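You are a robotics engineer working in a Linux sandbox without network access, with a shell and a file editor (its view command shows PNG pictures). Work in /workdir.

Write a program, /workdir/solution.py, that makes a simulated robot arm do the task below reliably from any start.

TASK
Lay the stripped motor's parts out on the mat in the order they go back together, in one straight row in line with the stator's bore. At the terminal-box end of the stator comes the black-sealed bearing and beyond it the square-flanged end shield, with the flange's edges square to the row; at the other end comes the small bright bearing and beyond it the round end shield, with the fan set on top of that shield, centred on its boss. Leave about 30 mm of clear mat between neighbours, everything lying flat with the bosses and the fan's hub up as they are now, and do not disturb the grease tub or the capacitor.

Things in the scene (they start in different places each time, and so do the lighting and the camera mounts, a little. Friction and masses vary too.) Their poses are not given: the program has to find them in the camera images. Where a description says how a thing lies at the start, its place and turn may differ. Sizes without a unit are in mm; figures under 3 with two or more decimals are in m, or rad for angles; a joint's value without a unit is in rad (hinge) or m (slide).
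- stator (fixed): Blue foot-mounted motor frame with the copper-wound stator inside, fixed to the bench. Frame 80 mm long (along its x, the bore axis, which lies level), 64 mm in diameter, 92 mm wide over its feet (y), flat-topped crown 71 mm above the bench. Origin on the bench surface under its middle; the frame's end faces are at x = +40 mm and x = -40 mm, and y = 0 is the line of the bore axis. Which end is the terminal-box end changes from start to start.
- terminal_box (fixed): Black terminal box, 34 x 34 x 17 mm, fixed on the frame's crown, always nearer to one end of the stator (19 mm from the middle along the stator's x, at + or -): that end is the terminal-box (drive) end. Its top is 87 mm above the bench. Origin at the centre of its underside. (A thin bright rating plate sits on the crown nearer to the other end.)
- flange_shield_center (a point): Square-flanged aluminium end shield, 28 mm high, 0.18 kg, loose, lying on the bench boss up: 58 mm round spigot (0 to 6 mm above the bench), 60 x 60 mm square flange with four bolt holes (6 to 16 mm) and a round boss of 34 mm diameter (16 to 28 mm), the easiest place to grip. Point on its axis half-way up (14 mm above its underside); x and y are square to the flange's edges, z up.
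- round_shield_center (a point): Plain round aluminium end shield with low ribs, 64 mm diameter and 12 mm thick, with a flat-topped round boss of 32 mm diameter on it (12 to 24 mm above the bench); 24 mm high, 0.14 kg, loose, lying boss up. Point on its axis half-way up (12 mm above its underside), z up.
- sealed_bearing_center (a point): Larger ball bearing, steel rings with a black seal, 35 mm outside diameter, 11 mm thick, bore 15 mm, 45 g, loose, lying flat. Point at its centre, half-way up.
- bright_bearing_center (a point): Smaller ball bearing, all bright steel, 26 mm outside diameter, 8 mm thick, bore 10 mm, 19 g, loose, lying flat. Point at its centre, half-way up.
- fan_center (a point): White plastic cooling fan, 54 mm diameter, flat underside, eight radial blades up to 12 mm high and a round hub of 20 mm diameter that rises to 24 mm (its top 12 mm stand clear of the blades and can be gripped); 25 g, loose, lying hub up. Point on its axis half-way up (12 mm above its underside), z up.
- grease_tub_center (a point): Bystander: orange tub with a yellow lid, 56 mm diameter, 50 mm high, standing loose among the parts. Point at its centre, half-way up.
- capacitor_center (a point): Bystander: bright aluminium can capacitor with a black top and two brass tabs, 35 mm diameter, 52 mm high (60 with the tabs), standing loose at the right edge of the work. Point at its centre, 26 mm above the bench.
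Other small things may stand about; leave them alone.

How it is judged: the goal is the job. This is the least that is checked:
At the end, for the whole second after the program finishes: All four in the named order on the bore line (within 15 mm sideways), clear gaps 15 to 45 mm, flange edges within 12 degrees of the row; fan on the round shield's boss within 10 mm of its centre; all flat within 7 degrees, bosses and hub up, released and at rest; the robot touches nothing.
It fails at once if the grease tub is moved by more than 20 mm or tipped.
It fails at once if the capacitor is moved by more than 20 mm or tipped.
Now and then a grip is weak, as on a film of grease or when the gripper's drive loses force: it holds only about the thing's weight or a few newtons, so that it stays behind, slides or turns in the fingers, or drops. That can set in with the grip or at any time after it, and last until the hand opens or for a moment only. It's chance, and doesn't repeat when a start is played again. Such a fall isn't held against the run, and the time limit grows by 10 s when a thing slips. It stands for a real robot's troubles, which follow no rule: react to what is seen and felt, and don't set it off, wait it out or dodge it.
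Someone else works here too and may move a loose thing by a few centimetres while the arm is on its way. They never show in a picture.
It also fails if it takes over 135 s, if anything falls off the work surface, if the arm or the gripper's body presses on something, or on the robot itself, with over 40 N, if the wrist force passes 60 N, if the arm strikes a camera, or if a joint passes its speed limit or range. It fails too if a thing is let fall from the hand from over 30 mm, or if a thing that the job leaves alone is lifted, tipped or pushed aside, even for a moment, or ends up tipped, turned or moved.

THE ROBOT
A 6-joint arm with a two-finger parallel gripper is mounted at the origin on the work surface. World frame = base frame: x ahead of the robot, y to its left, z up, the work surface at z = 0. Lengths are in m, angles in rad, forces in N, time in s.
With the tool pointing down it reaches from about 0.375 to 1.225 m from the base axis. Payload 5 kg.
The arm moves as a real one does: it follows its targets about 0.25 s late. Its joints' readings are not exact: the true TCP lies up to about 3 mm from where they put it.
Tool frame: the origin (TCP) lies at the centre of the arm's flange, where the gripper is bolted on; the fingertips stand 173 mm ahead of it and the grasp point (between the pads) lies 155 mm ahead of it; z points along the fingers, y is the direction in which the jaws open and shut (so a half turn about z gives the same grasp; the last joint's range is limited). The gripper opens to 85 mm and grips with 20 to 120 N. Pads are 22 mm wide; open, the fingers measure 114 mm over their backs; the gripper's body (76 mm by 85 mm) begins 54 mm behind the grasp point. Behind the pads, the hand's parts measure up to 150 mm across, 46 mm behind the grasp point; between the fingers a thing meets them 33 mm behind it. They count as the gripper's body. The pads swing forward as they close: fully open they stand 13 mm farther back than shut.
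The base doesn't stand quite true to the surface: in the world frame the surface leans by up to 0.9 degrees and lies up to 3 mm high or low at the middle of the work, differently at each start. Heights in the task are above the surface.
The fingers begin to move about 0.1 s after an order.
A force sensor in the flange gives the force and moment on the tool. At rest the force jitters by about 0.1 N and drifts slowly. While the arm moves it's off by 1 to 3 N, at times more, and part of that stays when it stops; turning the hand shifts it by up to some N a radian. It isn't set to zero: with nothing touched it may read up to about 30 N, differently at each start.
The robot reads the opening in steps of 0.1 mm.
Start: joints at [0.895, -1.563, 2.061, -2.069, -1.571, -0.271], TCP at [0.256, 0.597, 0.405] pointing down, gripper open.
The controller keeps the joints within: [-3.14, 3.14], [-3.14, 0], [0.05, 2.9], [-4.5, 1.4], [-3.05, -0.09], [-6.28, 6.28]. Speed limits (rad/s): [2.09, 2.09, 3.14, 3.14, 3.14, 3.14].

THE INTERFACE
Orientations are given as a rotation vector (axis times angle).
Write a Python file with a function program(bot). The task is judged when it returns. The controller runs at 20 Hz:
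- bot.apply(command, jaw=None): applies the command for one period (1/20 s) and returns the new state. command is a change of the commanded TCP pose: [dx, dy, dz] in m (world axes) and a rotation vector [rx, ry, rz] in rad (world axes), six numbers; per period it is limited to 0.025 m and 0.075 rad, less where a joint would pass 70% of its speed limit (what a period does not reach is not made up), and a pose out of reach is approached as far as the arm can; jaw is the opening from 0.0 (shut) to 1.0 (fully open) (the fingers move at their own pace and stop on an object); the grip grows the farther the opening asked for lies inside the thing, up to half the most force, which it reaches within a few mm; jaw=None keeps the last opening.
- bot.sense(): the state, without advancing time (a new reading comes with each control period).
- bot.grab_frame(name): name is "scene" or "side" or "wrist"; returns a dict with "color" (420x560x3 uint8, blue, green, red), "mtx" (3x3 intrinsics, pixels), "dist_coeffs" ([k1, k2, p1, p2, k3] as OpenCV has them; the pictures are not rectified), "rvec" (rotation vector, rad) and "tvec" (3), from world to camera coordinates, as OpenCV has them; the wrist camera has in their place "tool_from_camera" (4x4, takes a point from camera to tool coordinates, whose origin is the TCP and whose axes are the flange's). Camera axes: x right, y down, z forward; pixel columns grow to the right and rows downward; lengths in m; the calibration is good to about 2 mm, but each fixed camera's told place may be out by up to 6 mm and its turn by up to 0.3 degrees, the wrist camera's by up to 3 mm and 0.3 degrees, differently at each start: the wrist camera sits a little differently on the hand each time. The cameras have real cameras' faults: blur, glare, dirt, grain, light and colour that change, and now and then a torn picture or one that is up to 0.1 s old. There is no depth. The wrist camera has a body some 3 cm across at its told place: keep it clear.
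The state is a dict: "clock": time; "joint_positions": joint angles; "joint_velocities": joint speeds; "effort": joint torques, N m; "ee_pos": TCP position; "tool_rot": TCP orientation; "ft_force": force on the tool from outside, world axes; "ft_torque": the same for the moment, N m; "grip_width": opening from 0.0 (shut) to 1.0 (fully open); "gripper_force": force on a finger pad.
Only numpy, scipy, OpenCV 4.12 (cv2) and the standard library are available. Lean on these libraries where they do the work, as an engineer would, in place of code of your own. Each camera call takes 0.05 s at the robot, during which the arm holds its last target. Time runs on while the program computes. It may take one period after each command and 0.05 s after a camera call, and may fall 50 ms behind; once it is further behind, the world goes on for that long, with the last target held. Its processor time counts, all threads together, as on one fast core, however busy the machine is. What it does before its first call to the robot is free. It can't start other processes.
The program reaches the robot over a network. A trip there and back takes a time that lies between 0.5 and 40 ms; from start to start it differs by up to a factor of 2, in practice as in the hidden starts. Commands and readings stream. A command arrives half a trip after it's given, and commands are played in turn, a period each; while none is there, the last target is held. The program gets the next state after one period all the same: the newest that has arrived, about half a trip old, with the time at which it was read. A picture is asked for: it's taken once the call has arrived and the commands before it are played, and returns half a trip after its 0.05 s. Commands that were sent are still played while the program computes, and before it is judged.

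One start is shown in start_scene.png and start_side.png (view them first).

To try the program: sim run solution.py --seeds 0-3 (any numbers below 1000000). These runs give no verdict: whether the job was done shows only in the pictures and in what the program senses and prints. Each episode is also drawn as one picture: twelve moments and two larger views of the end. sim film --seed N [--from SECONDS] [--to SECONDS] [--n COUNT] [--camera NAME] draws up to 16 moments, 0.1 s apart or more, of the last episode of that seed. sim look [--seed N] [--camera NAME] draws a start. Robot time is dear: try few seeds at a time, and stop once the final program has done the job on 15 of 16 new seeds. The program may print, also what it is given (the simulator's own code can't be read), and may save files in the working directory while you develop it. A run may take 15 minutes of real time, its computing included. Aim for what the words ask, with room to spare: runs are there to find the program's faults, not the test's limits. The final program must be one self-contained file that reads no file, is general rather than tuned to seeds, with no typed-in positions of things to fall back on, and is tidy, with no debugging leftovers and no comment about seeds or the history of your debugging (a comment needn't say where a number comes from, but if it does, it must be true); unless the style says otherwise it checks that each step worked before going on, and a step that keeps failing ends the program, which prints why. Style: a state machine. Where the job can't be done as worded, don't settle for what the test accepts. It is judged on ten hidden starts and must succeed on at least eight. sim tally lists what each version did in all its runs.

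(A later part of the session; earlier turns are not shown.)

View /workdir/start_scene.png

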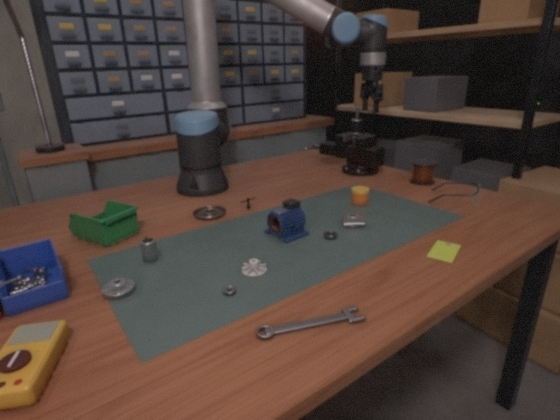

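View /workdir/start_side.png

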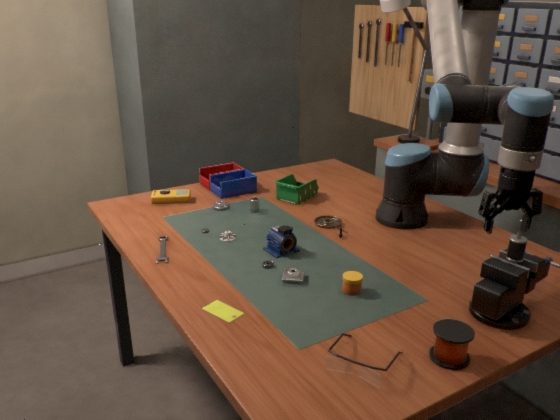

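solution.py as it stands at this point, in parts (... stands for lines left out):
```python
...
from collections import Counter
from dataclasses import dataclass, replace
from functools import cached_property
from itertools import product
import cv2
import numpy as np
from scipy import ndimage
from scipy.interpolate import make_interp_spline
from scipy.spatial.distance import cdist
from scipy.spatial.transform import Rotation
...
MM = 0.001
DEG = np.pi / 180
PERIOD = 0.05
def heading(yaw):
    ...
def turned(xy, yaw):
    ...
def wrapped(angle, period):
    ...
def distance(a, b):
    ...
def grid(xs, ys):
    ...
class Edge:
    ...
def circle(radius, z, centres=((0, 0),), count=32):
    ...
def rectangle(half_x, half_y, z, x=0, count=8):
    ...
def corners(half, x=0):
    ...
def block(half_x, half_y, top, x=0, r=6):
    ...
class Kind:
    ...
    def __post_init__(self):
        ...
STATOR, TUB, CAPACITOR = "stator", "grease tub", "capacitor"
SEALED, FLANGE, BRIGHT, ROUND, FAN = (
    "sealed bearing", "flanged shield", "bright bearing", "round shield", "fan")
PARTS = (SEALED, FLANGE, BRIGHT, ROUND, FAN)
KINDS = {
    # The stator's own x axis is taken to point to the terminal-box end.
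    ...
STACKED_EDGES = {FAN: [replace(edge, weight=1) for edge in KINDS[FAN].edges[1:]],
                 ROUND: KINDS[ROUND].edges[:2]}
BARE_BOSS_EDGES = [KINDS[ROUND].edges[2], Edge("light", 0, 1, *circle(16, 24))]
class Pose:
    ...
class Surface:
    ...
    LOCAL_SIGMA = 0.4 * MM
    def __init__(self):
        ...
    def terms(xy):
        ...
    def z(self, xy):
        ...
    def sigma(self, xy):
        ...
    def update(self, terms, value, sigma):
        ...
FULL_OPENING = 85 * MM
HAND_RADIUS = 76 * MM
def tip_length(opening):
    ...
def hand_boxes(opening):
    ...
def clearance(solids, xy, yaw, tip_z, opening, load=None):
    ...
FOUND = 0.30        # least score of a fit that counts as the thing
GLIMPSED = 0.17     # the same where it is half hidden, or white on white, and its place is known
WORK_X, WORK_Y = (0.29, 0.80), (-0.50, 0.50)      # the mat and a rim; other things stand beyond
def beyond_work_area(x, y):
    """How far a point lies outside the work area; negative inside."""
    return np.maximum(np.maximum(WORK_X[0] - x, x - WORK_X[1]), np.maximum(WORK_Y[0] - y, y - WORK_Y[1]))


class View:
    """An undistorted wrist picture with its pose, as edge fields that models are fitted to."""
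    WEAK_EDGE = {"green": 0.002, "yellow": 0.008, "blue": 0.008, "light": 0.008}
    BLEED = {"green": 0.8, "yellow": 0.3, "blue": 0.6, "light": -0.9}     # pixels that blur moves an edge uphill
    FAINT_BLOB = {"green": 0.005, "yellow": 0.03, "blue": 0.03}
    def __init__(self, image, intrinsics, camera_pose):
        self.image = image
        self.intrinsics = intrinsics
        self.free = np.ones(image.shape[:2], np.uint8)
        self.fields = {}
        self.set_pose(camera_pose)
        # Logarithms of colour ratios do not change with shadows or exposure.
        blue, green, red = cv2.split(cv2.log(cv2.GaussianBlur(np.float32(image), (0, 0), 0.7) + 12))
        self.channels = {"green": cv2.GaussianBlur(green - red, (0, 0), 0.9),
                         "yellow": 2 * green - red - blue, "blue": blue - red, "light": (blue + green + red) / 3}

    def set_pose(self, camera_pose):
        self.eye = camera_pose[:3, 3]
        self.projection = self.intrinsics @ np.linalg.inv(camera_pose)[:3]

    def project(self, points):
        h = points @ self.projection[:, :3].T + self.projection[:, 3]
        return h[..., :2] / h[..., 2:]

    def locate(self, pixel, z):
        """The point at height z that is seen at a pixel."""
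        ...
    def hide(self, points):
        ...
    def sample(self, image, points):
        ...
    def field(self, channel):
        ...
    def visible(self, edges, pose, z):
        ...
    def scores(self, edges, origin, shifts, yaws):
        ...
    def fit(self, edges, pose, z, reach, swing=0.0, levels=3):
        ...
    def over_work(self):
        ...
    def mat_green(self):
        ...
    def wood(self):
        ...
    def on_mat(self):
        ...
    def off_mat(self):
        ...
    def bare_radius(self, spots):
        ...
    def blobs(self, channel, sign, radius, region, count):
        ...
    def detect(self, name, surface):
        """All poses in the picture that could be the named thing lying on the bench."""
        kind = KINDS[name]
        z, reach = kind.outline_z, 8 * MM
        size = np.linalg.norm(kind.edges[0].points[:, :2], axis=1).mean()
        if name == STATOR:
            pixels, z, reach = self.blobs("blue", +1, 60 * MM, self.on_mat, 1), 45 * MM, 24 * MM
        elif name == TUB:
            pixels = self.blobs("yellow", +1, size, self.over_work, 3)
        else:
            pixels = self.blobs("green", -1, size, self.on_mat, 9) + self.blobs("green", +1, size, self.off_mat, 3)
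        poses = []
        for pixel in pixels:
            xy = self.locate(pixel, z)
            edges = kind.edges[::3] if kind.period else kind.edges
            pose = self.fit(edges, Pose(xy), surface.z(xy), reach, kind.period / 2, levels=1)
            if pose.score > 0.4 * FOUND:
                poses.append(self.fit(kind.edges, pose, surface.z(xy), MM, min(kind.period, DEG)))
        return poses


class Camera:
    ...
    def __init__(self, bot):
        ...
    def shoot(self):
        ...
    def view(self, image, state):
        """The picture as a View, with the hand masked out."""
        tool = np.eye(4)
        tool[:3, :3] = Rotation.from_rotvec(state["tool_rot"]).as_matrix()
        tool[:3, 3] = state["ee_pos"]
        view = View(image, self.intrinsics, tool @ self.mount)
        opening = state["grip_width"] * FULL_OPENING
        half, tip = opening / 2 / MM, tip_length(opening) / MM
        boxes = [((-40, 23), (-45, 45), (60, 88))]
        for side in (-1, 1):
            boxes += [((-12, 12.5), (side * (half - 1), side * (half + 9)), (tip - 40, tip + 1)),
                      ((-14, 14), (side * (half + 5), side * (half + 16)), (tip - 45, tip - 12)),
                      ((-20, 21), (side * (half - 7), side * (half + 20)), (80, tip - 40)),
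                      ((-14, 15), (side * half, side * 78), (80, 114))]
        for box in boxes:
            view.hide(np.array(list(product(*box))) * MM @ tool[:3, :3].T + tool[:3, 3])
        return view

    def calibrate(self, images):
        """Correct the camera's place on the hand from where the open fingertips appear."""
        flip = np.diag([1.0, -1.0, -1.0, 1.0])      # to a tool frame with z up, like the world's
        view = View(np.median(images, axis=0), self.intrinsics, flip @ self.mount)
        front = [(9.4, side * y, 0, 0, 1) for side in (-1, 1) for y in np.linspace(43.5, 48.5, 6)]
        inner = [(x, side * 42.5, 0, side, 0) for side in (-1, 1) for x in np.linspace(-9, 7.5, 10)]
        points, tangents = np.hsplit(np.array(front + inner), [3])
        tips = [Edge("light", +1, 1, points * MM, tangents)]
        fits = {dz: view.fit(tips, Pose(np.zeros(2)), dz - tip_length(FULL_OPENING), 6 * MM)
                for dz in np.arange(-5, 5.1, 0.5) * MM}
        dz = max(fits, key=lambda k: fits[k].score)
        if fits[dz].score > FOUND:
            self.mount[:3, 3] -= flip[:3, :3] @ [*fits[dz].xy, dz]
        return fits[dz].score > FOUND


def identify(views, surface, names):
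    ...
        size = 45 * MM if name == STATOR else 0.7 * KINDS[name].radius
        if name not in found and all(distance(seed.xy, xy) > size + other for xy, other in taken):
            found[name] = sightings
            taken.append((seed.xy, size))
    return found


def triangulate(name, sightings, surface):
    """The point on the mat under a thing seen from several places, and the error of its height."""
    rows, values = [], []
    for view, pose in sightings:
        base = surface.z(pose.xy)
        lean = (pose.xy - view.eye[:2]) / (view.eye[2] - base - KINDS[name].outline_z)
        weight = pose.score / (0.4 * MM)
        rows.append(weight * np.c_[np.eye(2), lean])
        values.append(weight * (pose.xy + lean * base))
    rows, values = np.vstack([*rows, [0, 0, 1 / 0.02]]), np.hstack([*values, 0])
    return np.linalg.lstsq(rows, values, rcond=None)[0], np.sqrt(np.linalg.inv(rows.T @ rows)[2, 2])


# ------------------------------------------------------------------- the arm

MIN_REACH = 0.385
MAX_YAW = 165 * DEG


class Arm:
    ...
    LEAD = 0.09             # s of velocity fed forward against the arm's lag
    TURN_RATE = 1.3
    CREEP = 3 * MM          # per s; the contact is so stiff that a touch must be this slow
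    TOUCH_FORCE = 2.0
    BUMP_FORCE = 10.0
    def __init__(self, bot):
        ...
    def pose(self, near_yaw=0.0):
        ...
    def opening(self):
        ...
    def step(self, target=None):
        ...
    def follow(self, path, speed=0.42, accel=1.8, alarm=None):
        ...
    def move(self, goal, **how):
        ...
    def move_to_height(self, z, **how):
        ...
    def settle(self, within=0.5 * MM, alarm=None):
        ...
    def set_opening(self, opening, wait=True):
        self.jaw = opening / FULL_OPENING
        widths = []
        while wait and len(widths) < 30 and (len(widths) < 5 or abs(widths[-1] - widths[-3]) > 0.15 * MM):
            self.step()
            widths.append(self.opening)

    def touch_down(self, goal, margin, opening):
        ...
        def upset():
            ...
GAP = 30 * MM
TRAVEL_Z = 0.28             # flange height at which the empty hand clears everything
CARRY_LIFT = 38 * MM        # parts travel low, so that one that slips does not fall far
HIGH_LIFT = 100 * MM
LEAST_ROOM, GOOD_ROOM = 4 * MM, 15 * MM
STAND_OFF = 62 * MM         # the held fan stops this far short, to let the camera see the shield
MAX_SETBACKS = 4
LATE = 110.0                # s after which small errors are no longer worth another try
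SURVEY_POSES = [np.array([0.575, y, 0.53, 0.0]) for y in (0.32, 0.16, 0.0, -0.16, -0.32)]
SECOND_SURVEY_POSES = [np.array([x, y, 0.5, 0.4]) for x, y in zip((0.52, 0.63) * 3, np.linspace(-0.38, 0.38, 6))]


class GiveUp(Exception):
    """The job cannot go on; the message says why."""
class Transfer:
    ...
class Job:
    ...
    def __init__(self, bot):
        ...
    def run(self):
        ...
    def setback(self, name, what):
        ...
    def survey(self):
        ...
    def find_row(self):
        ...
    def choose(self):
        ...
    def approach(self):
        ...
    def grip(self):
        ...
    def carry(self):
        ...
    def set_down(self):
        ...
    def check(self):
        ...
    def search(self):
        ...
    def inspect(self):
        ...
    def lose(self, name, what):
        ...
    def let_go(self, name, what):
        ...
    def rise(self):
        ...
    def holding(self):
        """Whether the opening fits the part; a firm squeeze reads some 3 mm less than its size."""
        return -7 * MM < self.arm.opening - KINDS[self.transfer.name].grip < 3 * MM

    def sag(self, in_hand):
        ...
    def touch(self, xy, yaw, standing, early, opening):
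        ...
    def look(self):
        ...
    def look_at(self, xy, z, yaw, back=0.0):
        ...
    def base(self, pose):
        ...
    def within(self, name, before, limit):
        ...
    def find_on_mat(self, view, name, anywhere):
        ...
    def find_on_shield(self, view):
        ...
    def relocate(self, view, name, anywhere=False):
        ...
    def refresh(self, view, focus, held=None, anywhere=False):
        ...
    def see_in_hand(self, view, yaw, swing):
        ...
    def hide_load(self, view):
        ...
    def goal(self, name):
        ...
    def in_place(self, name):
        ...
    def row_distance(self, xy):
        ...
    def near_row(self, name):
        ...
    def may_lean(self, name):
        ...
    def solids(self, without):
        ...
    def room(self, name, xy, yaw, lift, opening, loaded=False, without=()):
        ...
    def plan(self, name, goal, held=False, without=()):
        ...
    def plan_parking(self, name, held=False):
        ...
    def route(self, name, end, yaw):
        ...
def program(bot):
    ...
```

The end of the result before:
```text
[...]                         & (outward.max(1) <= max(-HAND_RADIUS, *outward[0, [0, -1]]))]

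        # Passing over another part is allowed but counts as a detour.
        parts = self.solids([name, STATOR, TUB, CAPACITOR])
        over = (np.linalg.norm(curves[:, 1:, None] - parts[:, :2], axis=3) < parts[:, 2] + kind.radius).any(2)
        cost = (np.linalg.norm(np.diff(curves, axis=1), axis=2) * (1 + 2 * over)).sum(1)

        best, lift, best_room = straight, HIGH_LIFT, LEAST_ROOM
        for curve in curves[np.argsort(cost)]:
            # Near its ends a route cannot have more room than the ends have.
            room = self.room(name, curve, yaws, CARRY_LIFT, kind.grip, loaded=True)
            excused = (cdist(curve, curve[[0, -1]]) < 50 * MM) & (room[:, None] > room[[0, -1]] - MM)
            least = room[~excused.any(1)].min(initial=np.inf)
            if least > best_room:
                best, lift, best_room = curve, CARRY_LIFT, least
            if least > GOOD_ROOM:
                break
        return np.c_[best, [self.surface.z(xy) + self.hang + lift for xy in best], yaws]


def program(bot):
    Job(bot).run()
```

```bash
cd /workdir; python3 - <<'E'
import re
s=open('solution.py').read()
def rep(a,b):
    global s
    assert s.count(a)==1,(s.count(a),a)
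    s=s.replace(a,b)
s=re.sub(r'\bseed\b','anchor',s)
rep("        self.image = image\n","")
rep("        self.set_pose(camera_pose)\n","        self.eye = camera_pose[:3, 3]\n        self.projection = intrinsics @ np.linalg.inv(camera_pose)[:3]\n")
rep('''    def set_pose(self, camera_pose):
        self.eye = camera_pose[:3, 3]
        self.projection = self.intrinsics @ np.linalg.inv(camera_pose)[:3]

''','')
rep('''    BLEED = {"green": 0.8, "yellow": 0.3, "blue": 0.6, "light": -0.9}     # pixels that blur moves an edge uphill
''','''    # Pixels by which blur shifts an edge toward the channel's higher side.
    BLEED = {"green": 0.8, "yellow": 0.3, "blue": 0.6, "light": -0.9}
''')
rep('''        poses = []
        for pixel in pixels:
            xy = self.locate(pixel, z)
            edges = kind.edges[::3] if kind.period else kind.edges
''','''        edges = kind.edges[::3] if kind.period else kind.edges      # trying every yaw is slow with all of them
        poses = []
        for pixel in pixels:
            xy = self.locate(pixel, z)
''')
a=s.index("def triangulate");b=s.index("# ------------------------------------------------------------------- the arm")
s=s[:a]+s[a:b].replace("lean","slant")+s[b:]
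rep("        front = [(9.4","        # The pads' front and inner edges as they appear at the tips: x, y, z in mm, and the tangent.\n        front = [(9.4")
rep("        boxes = [((-40, 23)","        # The palm, then each finger's pad and links, as ranges of tool x, y and z in mm.\n        boxes = [((-40, 23)")
rep("len(widths) < 5 or","len(widths) < 6 or")
rep("return -7 * MM < self.arm.opening - KINDS[self.transfer.name].grip < 3 * MM","return -10 * MM < self.arm.opening - KINDS[self.transfer.name].grip < 5 * MM")
rep("s after which small errors are no longer worth another try","s after which slightly larger errors are not worth another try")
open('solution.py','w').write(s)
E
awk 'length>120{print FILENAME": "FNR}' solution.py; sim run solution.py --seeds 100-107
cat > ends.py <<'E'
import cv2,glob,sys,os,numpy as np
o=[]
for s in range(int(sys.argv[1]),int(sys.argv[2])+1):
    im=cv2.imread(max(glob.glob(f'pics/film_*_{s}.png'),key=os.path.getmtime));o.append(cv2.putText(im[675:].copy(),str(s),(5,440),0,1,(0,255,255),2)[:, :])
o=[np.hstack([i[:, :600],cv2.resize(i[130:400,690:1050],(400,300))[[*range(300)]+[0]*(i.shape[0]-300)]]) for i in o];o+=[0*o[0]]*(len(o)%2)
cv2.imwrite('m.png',np.vstack([np.hstack(o[k:k+2]) for k in range(0,len(o),2)]))
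E
python3 ends.py 100 107
```

View /workdir/m.png

```text
seed 100: ran (75.36 s, 1.43 s of it while the program computed)
  peaks (forces smoothed over 0.04 s; joint_speed as a share of its limit): {'wrist_N': 12.71, 'joint_speed': 0.41}
  printed:
    Done: every part is seen within 1.0 mm of its place.
seed 101: ran (76.72 s, 1.87 s of it while the program computed)
  peaks (forces smoothed over 0.04 s; joint_speed as a share of its limit): {'wrist_N': 11.83, 'joint_speed': 0.44}
  printed:
    Done: every part is seen within 1.1 mm of its place.
seed 102: ran (80.81 s, 1.77 s of it while the program computed)
  peaks (forces smoothed over 0.04 s; joint_speed as a share of its limit): {'wrist_N': 14.56, 'joint_speed': 0.41}; upsets: ['sealed_bearing was moved 26 mm at 23.3 s']
  printed:
    64.3 s: sealed bearing: it or a neighbour is not where it was
    Done: every part is seen within 0.6 mm of its place.
seed 103: ran (80.47 s, 1.47 s of it while the program computed)
  peaks (forces smoothed over 0.04 s; joint_speed as a share of its limit): {'wrist_N': 9.39, 'joint_speed': 0.41}; upsets: ['sealed_bearing was moved 18 mm at 12.3 s']
  printed:
    55.1 s: sealed bearing: it or a neighbour is not where it was
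    Done: every part is seen within 1.1 mm of its place.
seed 104: ran (86.9 s, 1.18 s of it while the program computed)
  peaks (forces smoothed over 0.04 s; joint_speed as a share of its limit): {'wrist_N': 10.65, 'joint_speed': 0.42}
  printed:
    Done: every part is seen within 0.6 mm of its place.
seed 105: ran (72.8 s, 1.28 s of it while the program computed)
  peaks (forces smoothed over 0.04 s; joint_speed as a share of its limit): {'wrist_N': 11.96, 'joint_speed': 0.42}; upsets: ['sealed_bearing was moved 29 mm at 12.6 s']
  printed:
    Done: every part is seen within 0.9 mm of its place.
seed 106: ran (75.95 s, 1.67 s of it while the program computed)
  peaks (forces smoothed over 0.04 s; joint_speed as a share of its limit): {'wrist_N': 12.96, 'joint_speed': 0.4}
  printed:
    Done: every part is seen within 1.2 mm of its place.
seed 107: ran (81.38 s, 2.31 s of it while the program computed)
  peaks (forces smoothed over 0.04 s; joint_speed as a share of its limit): {'wrist_N': 12.32, 'joint_speed': 0.4}
  printed:
    Done: every part is seen within 1.0 mm of its place.
seed 100 drawn, picture: /workdir/pics/film_33_100.png
seed 101 drawn, picture: /workdir/pics/film_33_101.png
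seed 102 drawn, picture: /workdir/pics/film_33_102.png
seed 103 drawn, picture: /workdir/pics/film_33_103.png
seed 104 drawn, picture: /workdir/pics/film_33_104.png
seed 105 drawn, picture: /workdir/pics/film_33_105.png
seed 106 drawn, picture: /workdir/pics/film_33_106.png
seed 107 drawn, picture: /workdir/pics/film_33_107.png
8 run
```

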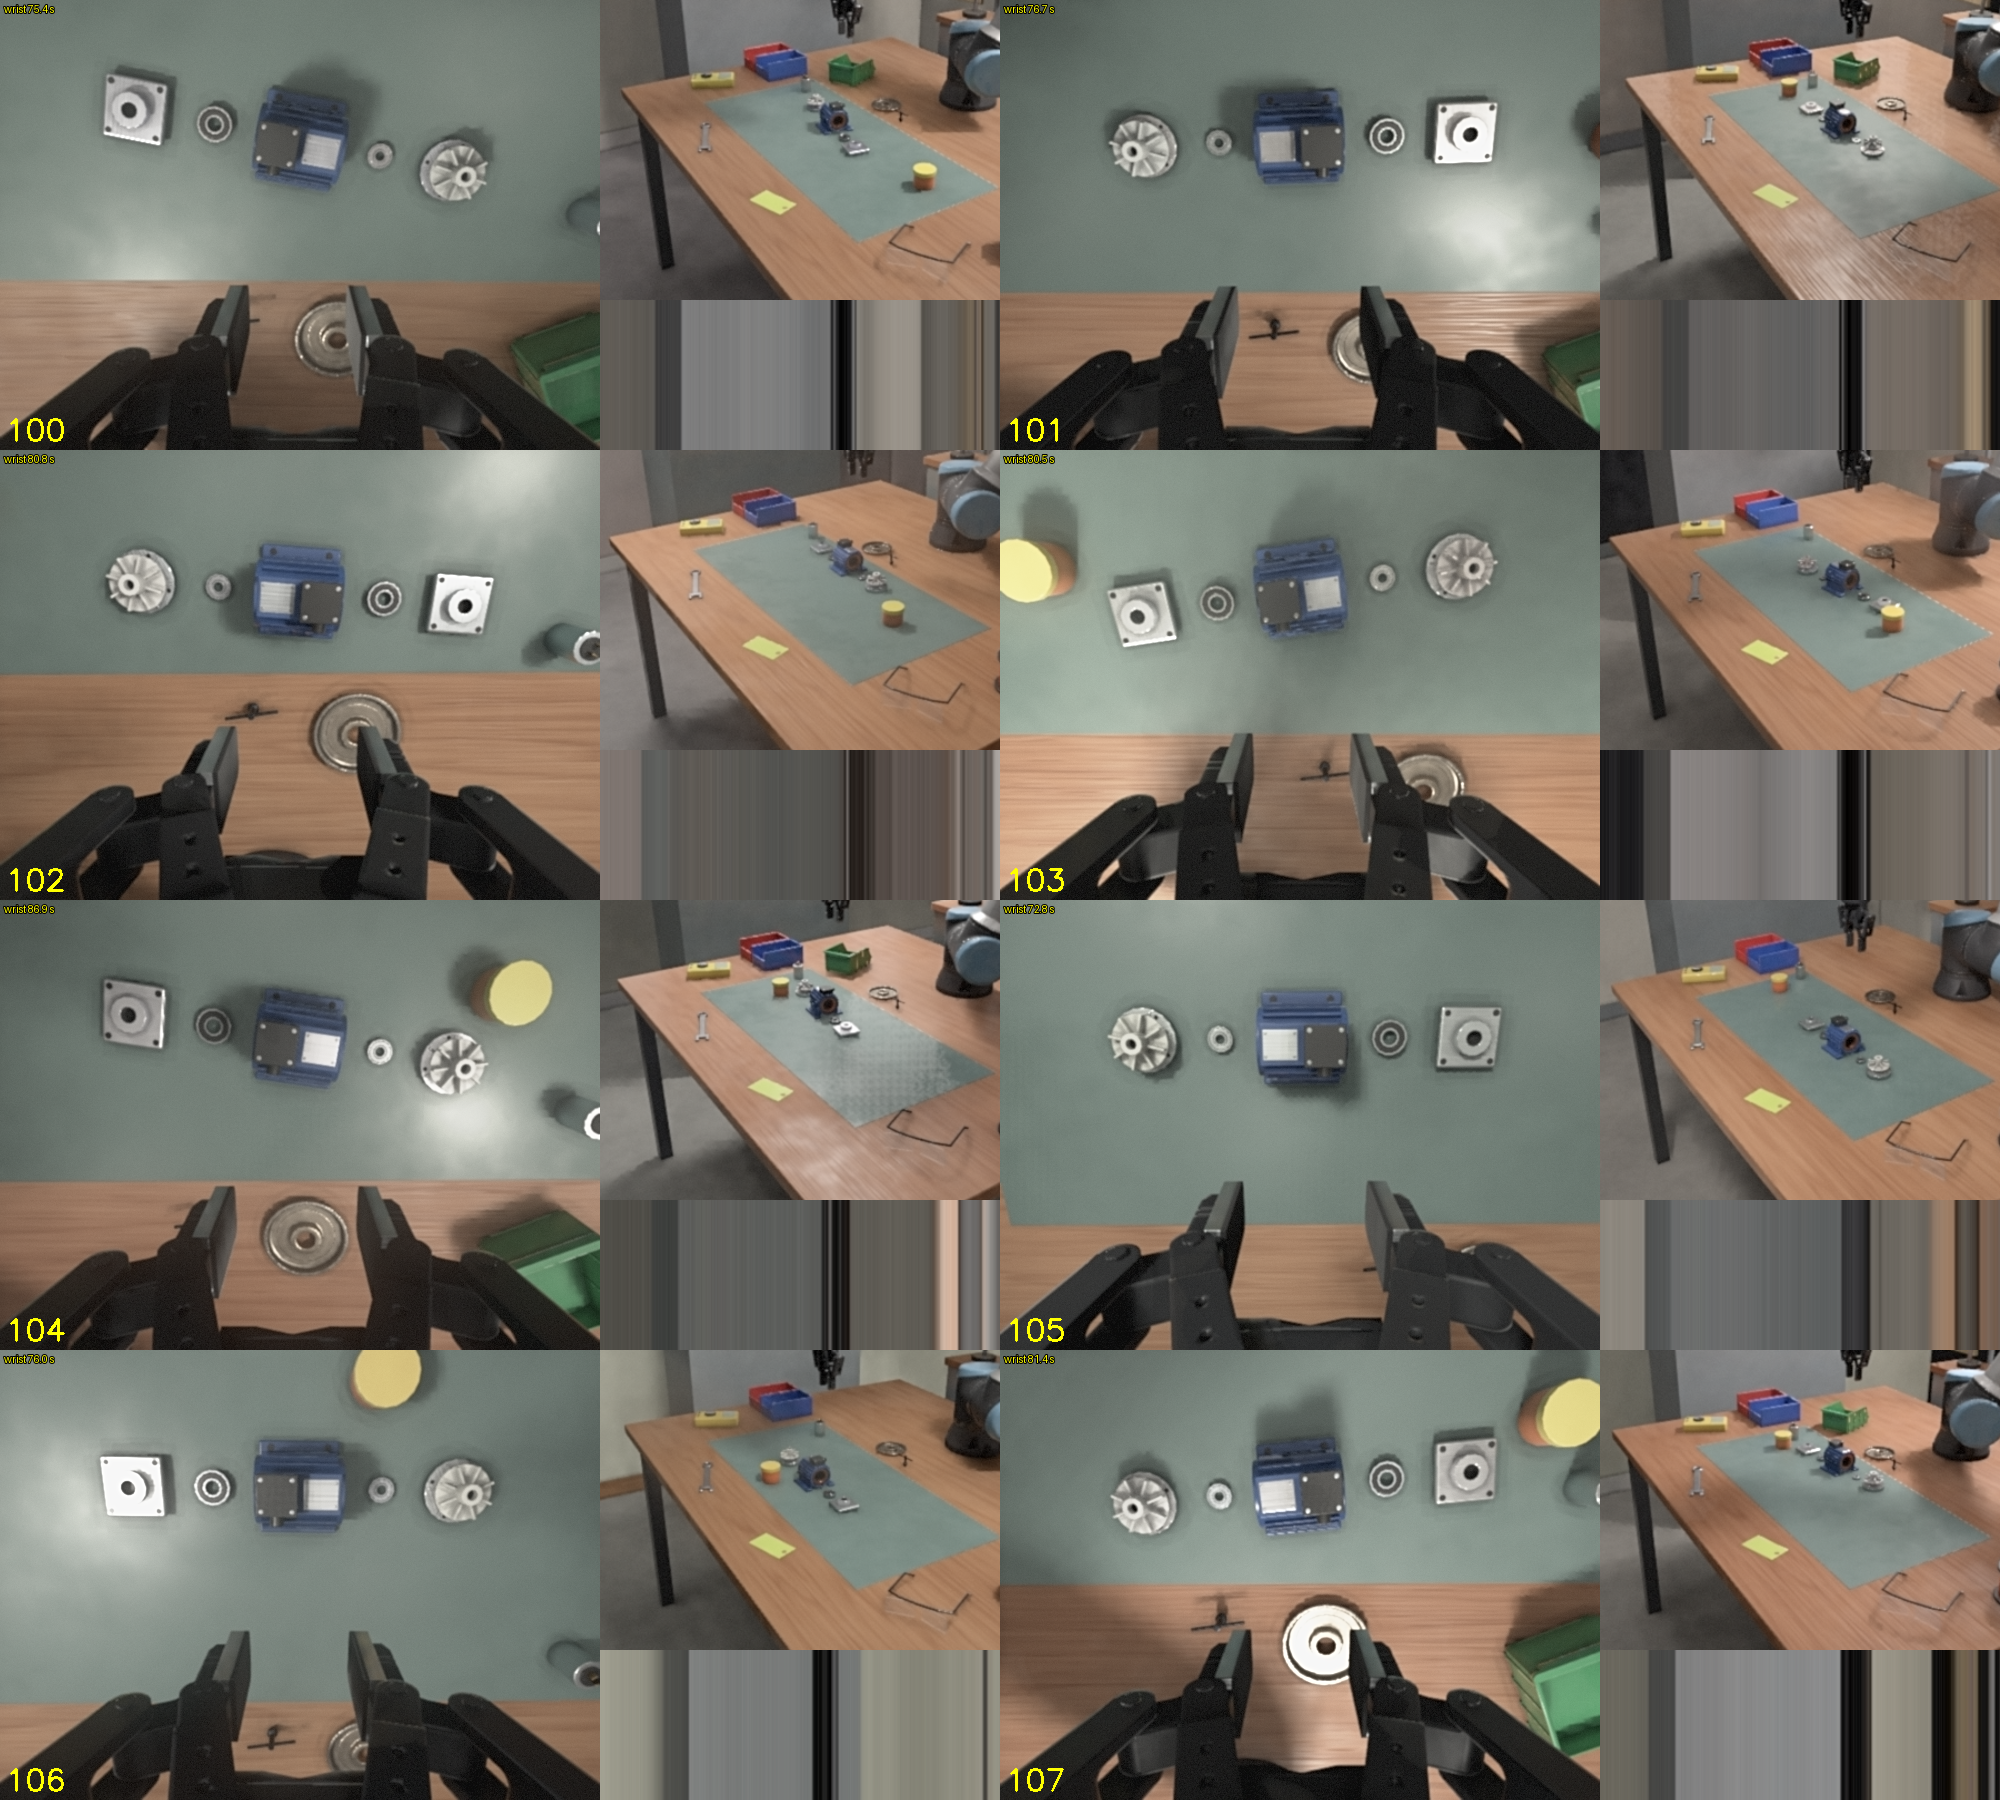

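```bash
cd /workdir; sim run solution.py --seeds 2000-2007; python3 ends.py 2000 2007; sim tally solution.py
```

View /workdir/m.png

```text
seed 2000: ran (30.64 s, 6.5 s of it while the program computed)
  peaks (forces smoothed over 0.04 s; joint_speed as a share of its limit): {'wrist_N': 1.83, 'joint_speed': 0.43}
  printed:
    Stopped: the stator cannot be measured from close by.
seed 2001: ran (79.73 s, 2.25 s of it while the program computed)
  peaks (forces smoothed over 0.04 s; joint_speed as a share of its limit): {'wrist_N': 12.18, 'joint_speed': 0.4}
  printed:
    Done: every part is seen within 1.0 mm of its place.
seed 2002: ran (76.51 s, 1.93 s of it while the program computed)
  peaks (forces smoothed over 0.04 s; joint_speed as a share of its limit): {'wrist_N': 16.88, 'joint_speed': 0.32}
  printed:
    Done: every part is seen within 1.2 mm of its place.
seed 2003: ran (86.18 s, 2.3 s of it while the program computed)
  peaks (forces smoothed over 0.04 s; joint_speed as a share of its limit): {'wrist_N': 12.56, 'joint_speed': 0.42}
  printed:
    69.5 s: bright bearing: slipped from the hand
    Done: every part is seen within 0.9 mm of its place.
seed 2004: ran (83.06 s, 1.12 s of it while the program computed)
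  peaks (forces smoothed over 0.04 s; joint_speed as a share of its limit): {'wrist_N': 11.04, 'joint_speed': 0.37}; upsets: ['sealed_bearing was moved 35 mm at 11.9 s']
  printed:
    66.2 s: flanged shield: not seen where it was put
    Done: every part is seen within 1.2 mm of its place.
seed 2005: ran (76.93 s, 1.29 s of it while the program computed)
  peaks (forces smoothed over 0.04 s; joint_speed as a share of its limit): {'wrist_N': 11.84, 'joint_speed': 0.38}; upsets: ['sealed_bearing was moved 27 mm at 49.7 s']
  printed:
    21.1 s: flanged shield: did not touch down as it should
    51.2 s: sealed bearing: it or a neighbour is not where it was
    Done: every part is seen within 0.6 mm of its place.
seed 2006: ran (76.63 s, 0.87 s of it while the program computed)
  peaks (forces smoothed over 0.04 s; joint_speed as a share of its limit): {'wrist_N': 18.81, 'joint_speed': 0.46}; upsets: ['sealed_bearing was moved 24 mm at 11.9 s']
  printed:
    51.2 s: sealed bearing: it or a neighbour is not where it was
    Done: every part is seen within 1.2 mm of its place.
seed 2007: ran (77.82 s, 1.57 s of it while the program computed)
  peaks (forces smoothed over 0.04 s; joint_speed as a share of its limit): {'wrist_N': 15.42, 'joint_speed': 0.41}; upsets: ['sealed_bearing was moved 34 mm at 10.9 s']
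  printed:
    Done: every part is seen within 0.9 mm of its place.
seed 2000 drawn, picture: /workdir/pics/film_41_2000.png
seed 2001 drawn, picture: /workdir/pics/film_41_2001.png
seed 2002 drawn, picture: /workdir/pics/film_41_2002.png
seed 2003 drawn, picture: /workdir/pics/film_41_2003.png
seed 2004 drawn, picture: /workdir/pics/film_41_2004.png
seed 2005 drawn, picture: /workdir/pics/film_41_2005.png
seed 2006 drawn, picture: /workdir/pics/film_41_2006.png
seed 2007 drawn, picture: /workdir/pics/film_41_2007.png
8 run
version 1, probe.py: 1 runs, on seeds 0; peak wrist force 0 N, highest fall 0 mm, largest shift of a thing to be left alone 0 mm
version 2, probe.py: 3 runs, on seeds 0,4-5; peak wrist force 2 N, highest fall 0 mm, largest shift of a thing to be left alone 0 mm
version 3, probe2.py: 1 runs, on seeds 0; peak wrist force 62 N, highest fall 0 mm, largest shift of a thing to be left alone 0 mm
version 4, probe2.py: 1 runs, on seeds 0; peak wrist force 54 N, highest fall 0 mm, largest shift of a thing to be left alone 0 mm
version 5, dev.py: 1 runs, on seeds 0; peak wrist force 10 N, highest fall 0 mm, largest shift of a thing to be left alone 0 mm
version 6, dev.py: 4 runs, on seeds 0-3; peak wrist force 13 N, highest fall 6 mm, largest shift of a thing to be left alone 0 mm
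version 7, dev.py: 4 runs, on seeds 0-3; peak wrist force 14 N, highest fall 0 mm, largest shift of a thing to be left alone 0 mm
version 8, dev.py: 8 runs, on seeds 10-17; peak wrist force 20 N, highest fall 0 mm, largest shift of a thing to be left alone 0 mm
version 9, inj_swap.py: 1 runs, on seeds 18; peak wrist force 12 N, highest fall 0 mm, largest shift of a thing to be left alone 0 mm
version 10, inj_stack.py: 1 runs, on seeds 19; peak wrist force 12 N, highest fall 0 mm, largest shift of a thing to be left alone 0 mm
version 11, solution.py as it stands: 16 runs, on seeds 100-107,2000-2007; peak wrist force 19 N, highest fall 0 mm, largest shift of a thing to be left alone 0 mm
```

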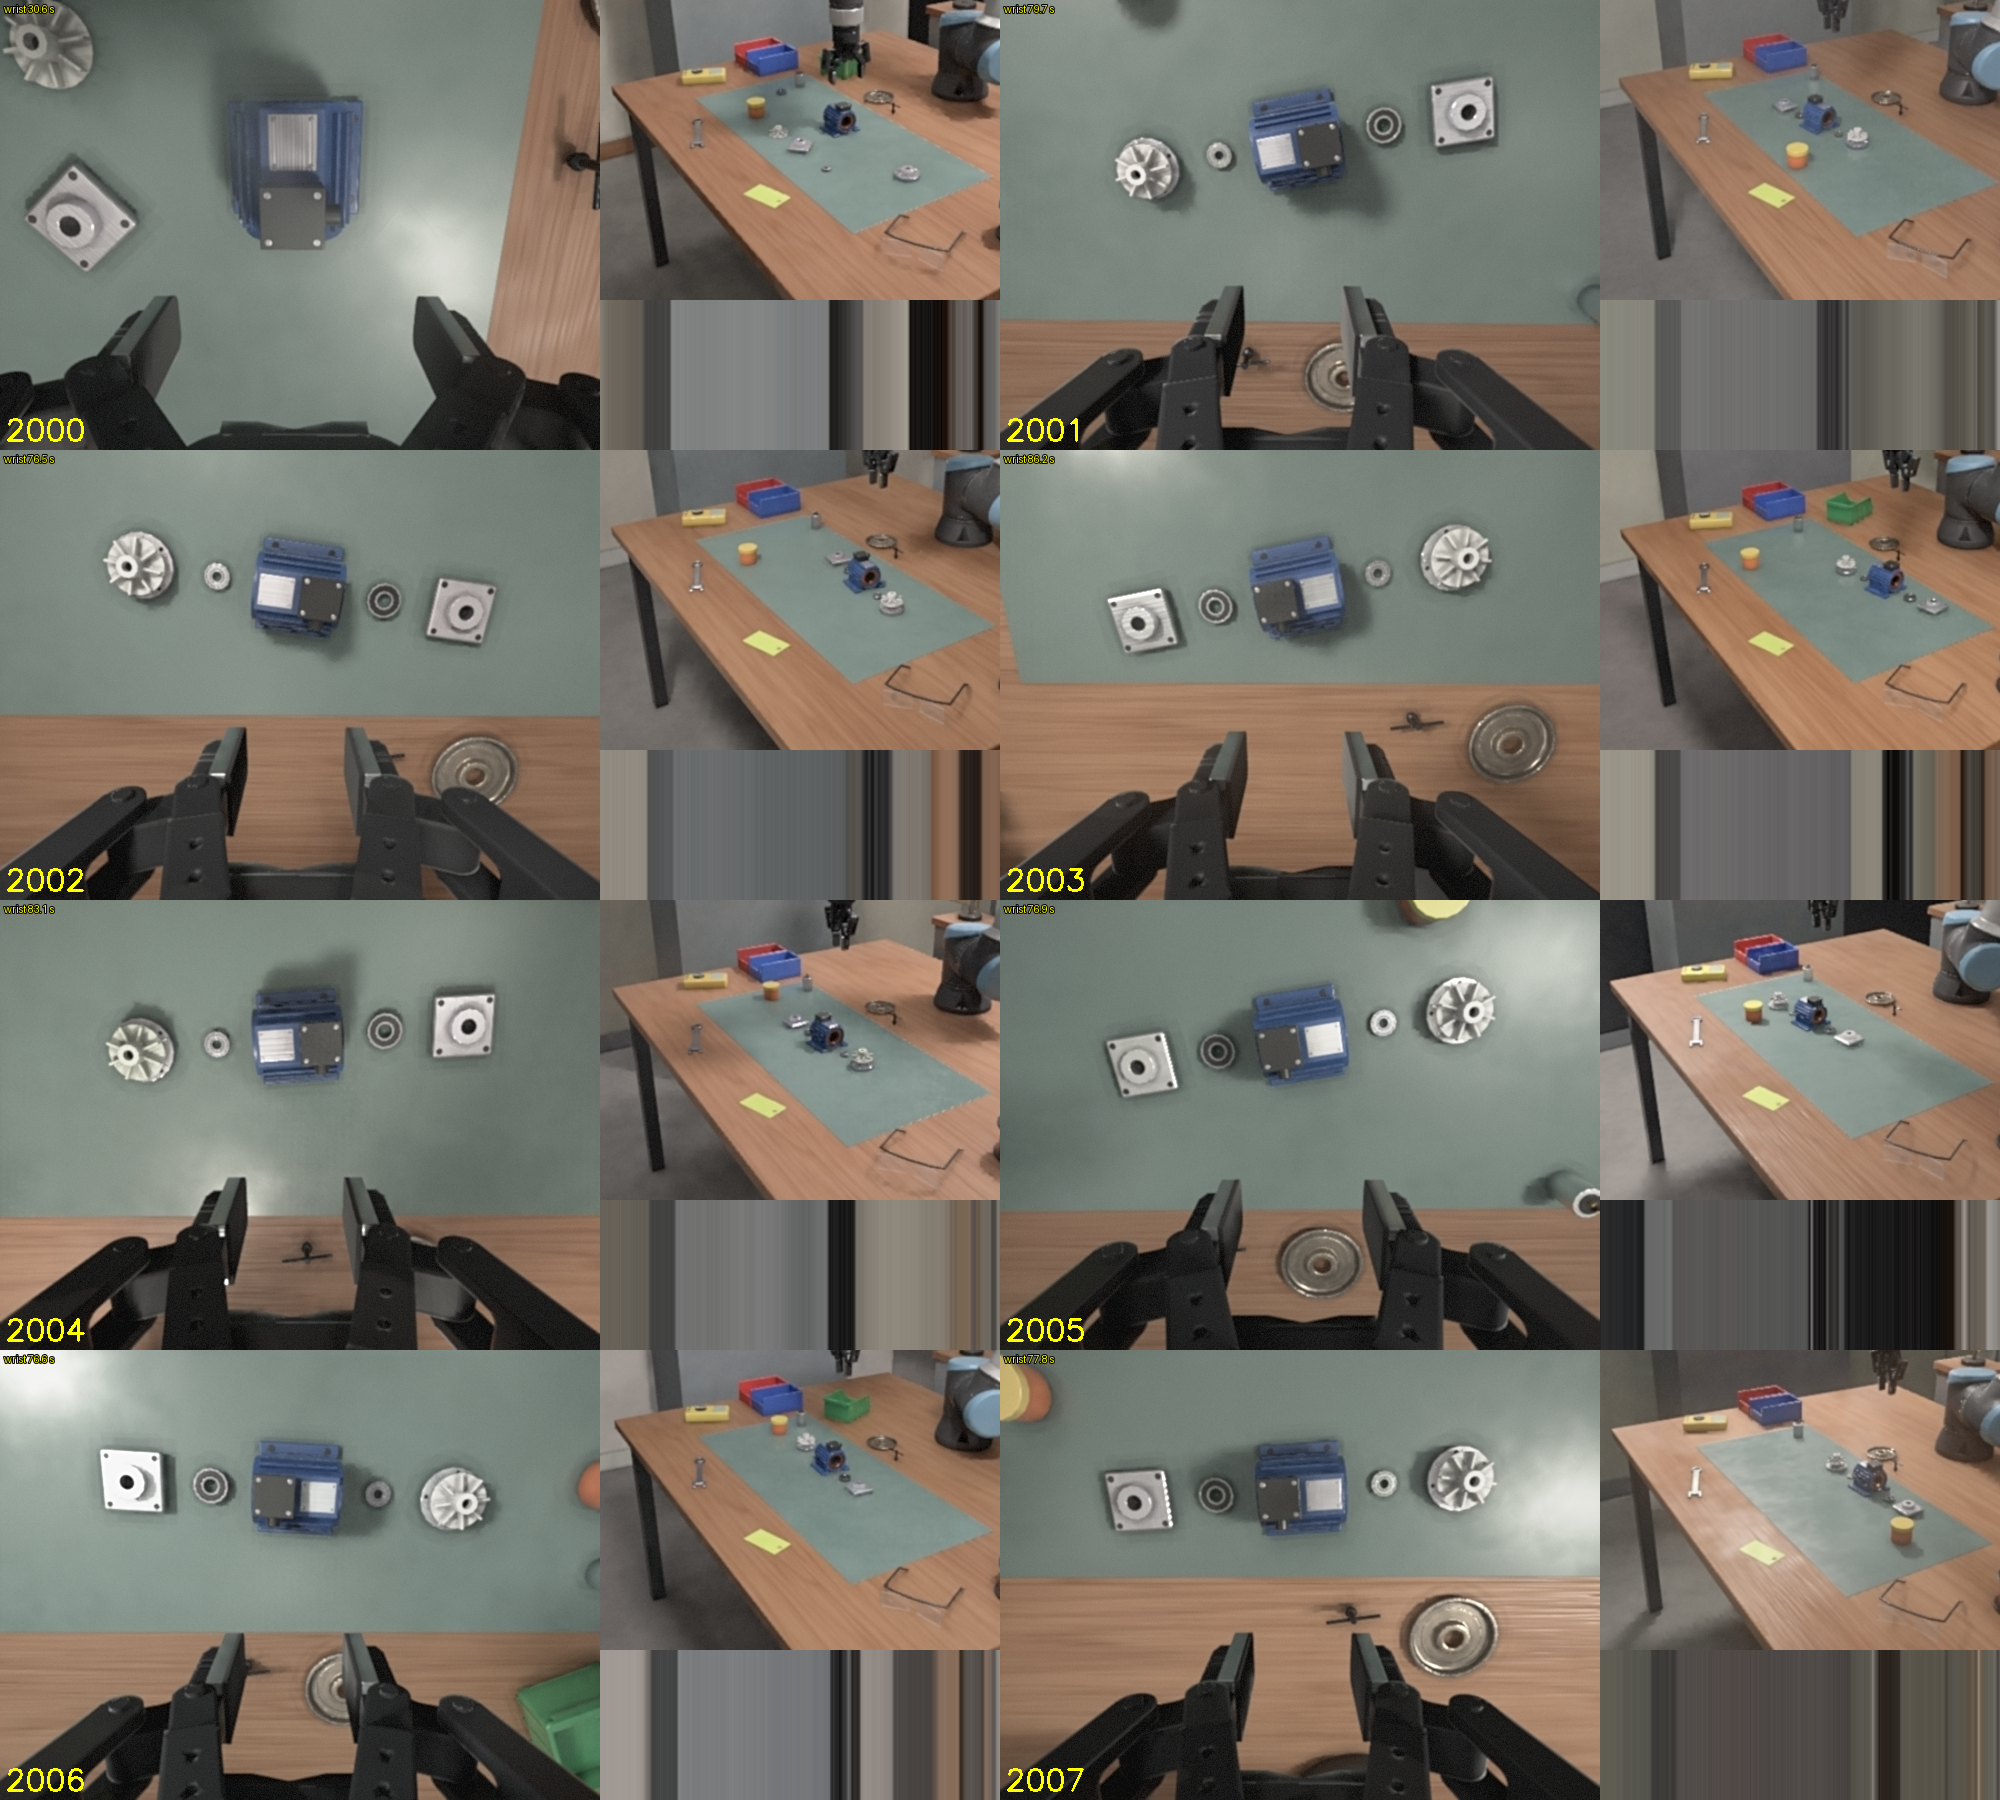

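```bash
cd /workdir; sim film --seed 2000 --from 2.6 --to 30 --n 12 --camera wrist | tee o.txt; cp $(grep -o '/workdir/pics/[^ ]*png' o.txt | tail -1) m.png
```

View /workdir/m.png

```text
picture: /workdir/pics/part_0_2000.png
```

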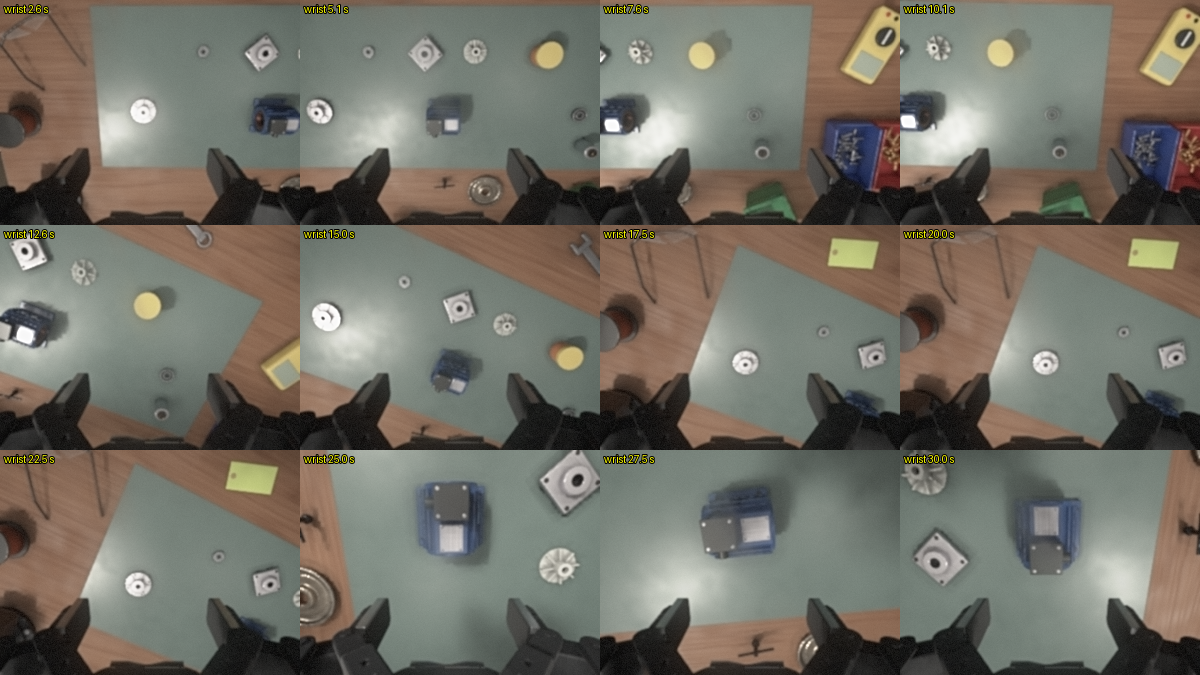

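```bash
cd /workdir; mkdir -p dev; mv probe*.py t[1-6].py show*.py z.py ortho.py util.py off.py st.py sh.py fin.py ends.py hook.py dev.py inj_*.py *.sh m*.png o.txt p data old dev/ 2>/dev/null; rm -rf __pycache__; ls; grep -n -i -E 'seed|open\(|debug' solution.py; sim tally solution.py | tail -1
```

```text
dev
pics
solution.py
start_scene.png
start_side.png
version 11, solution.py as it stands: 16 runs, on seeds 100-107,2000-2007; peak wrist force 19 N, highest fall 0 mm, largest shift of a thing to be left alone 0 mm
```

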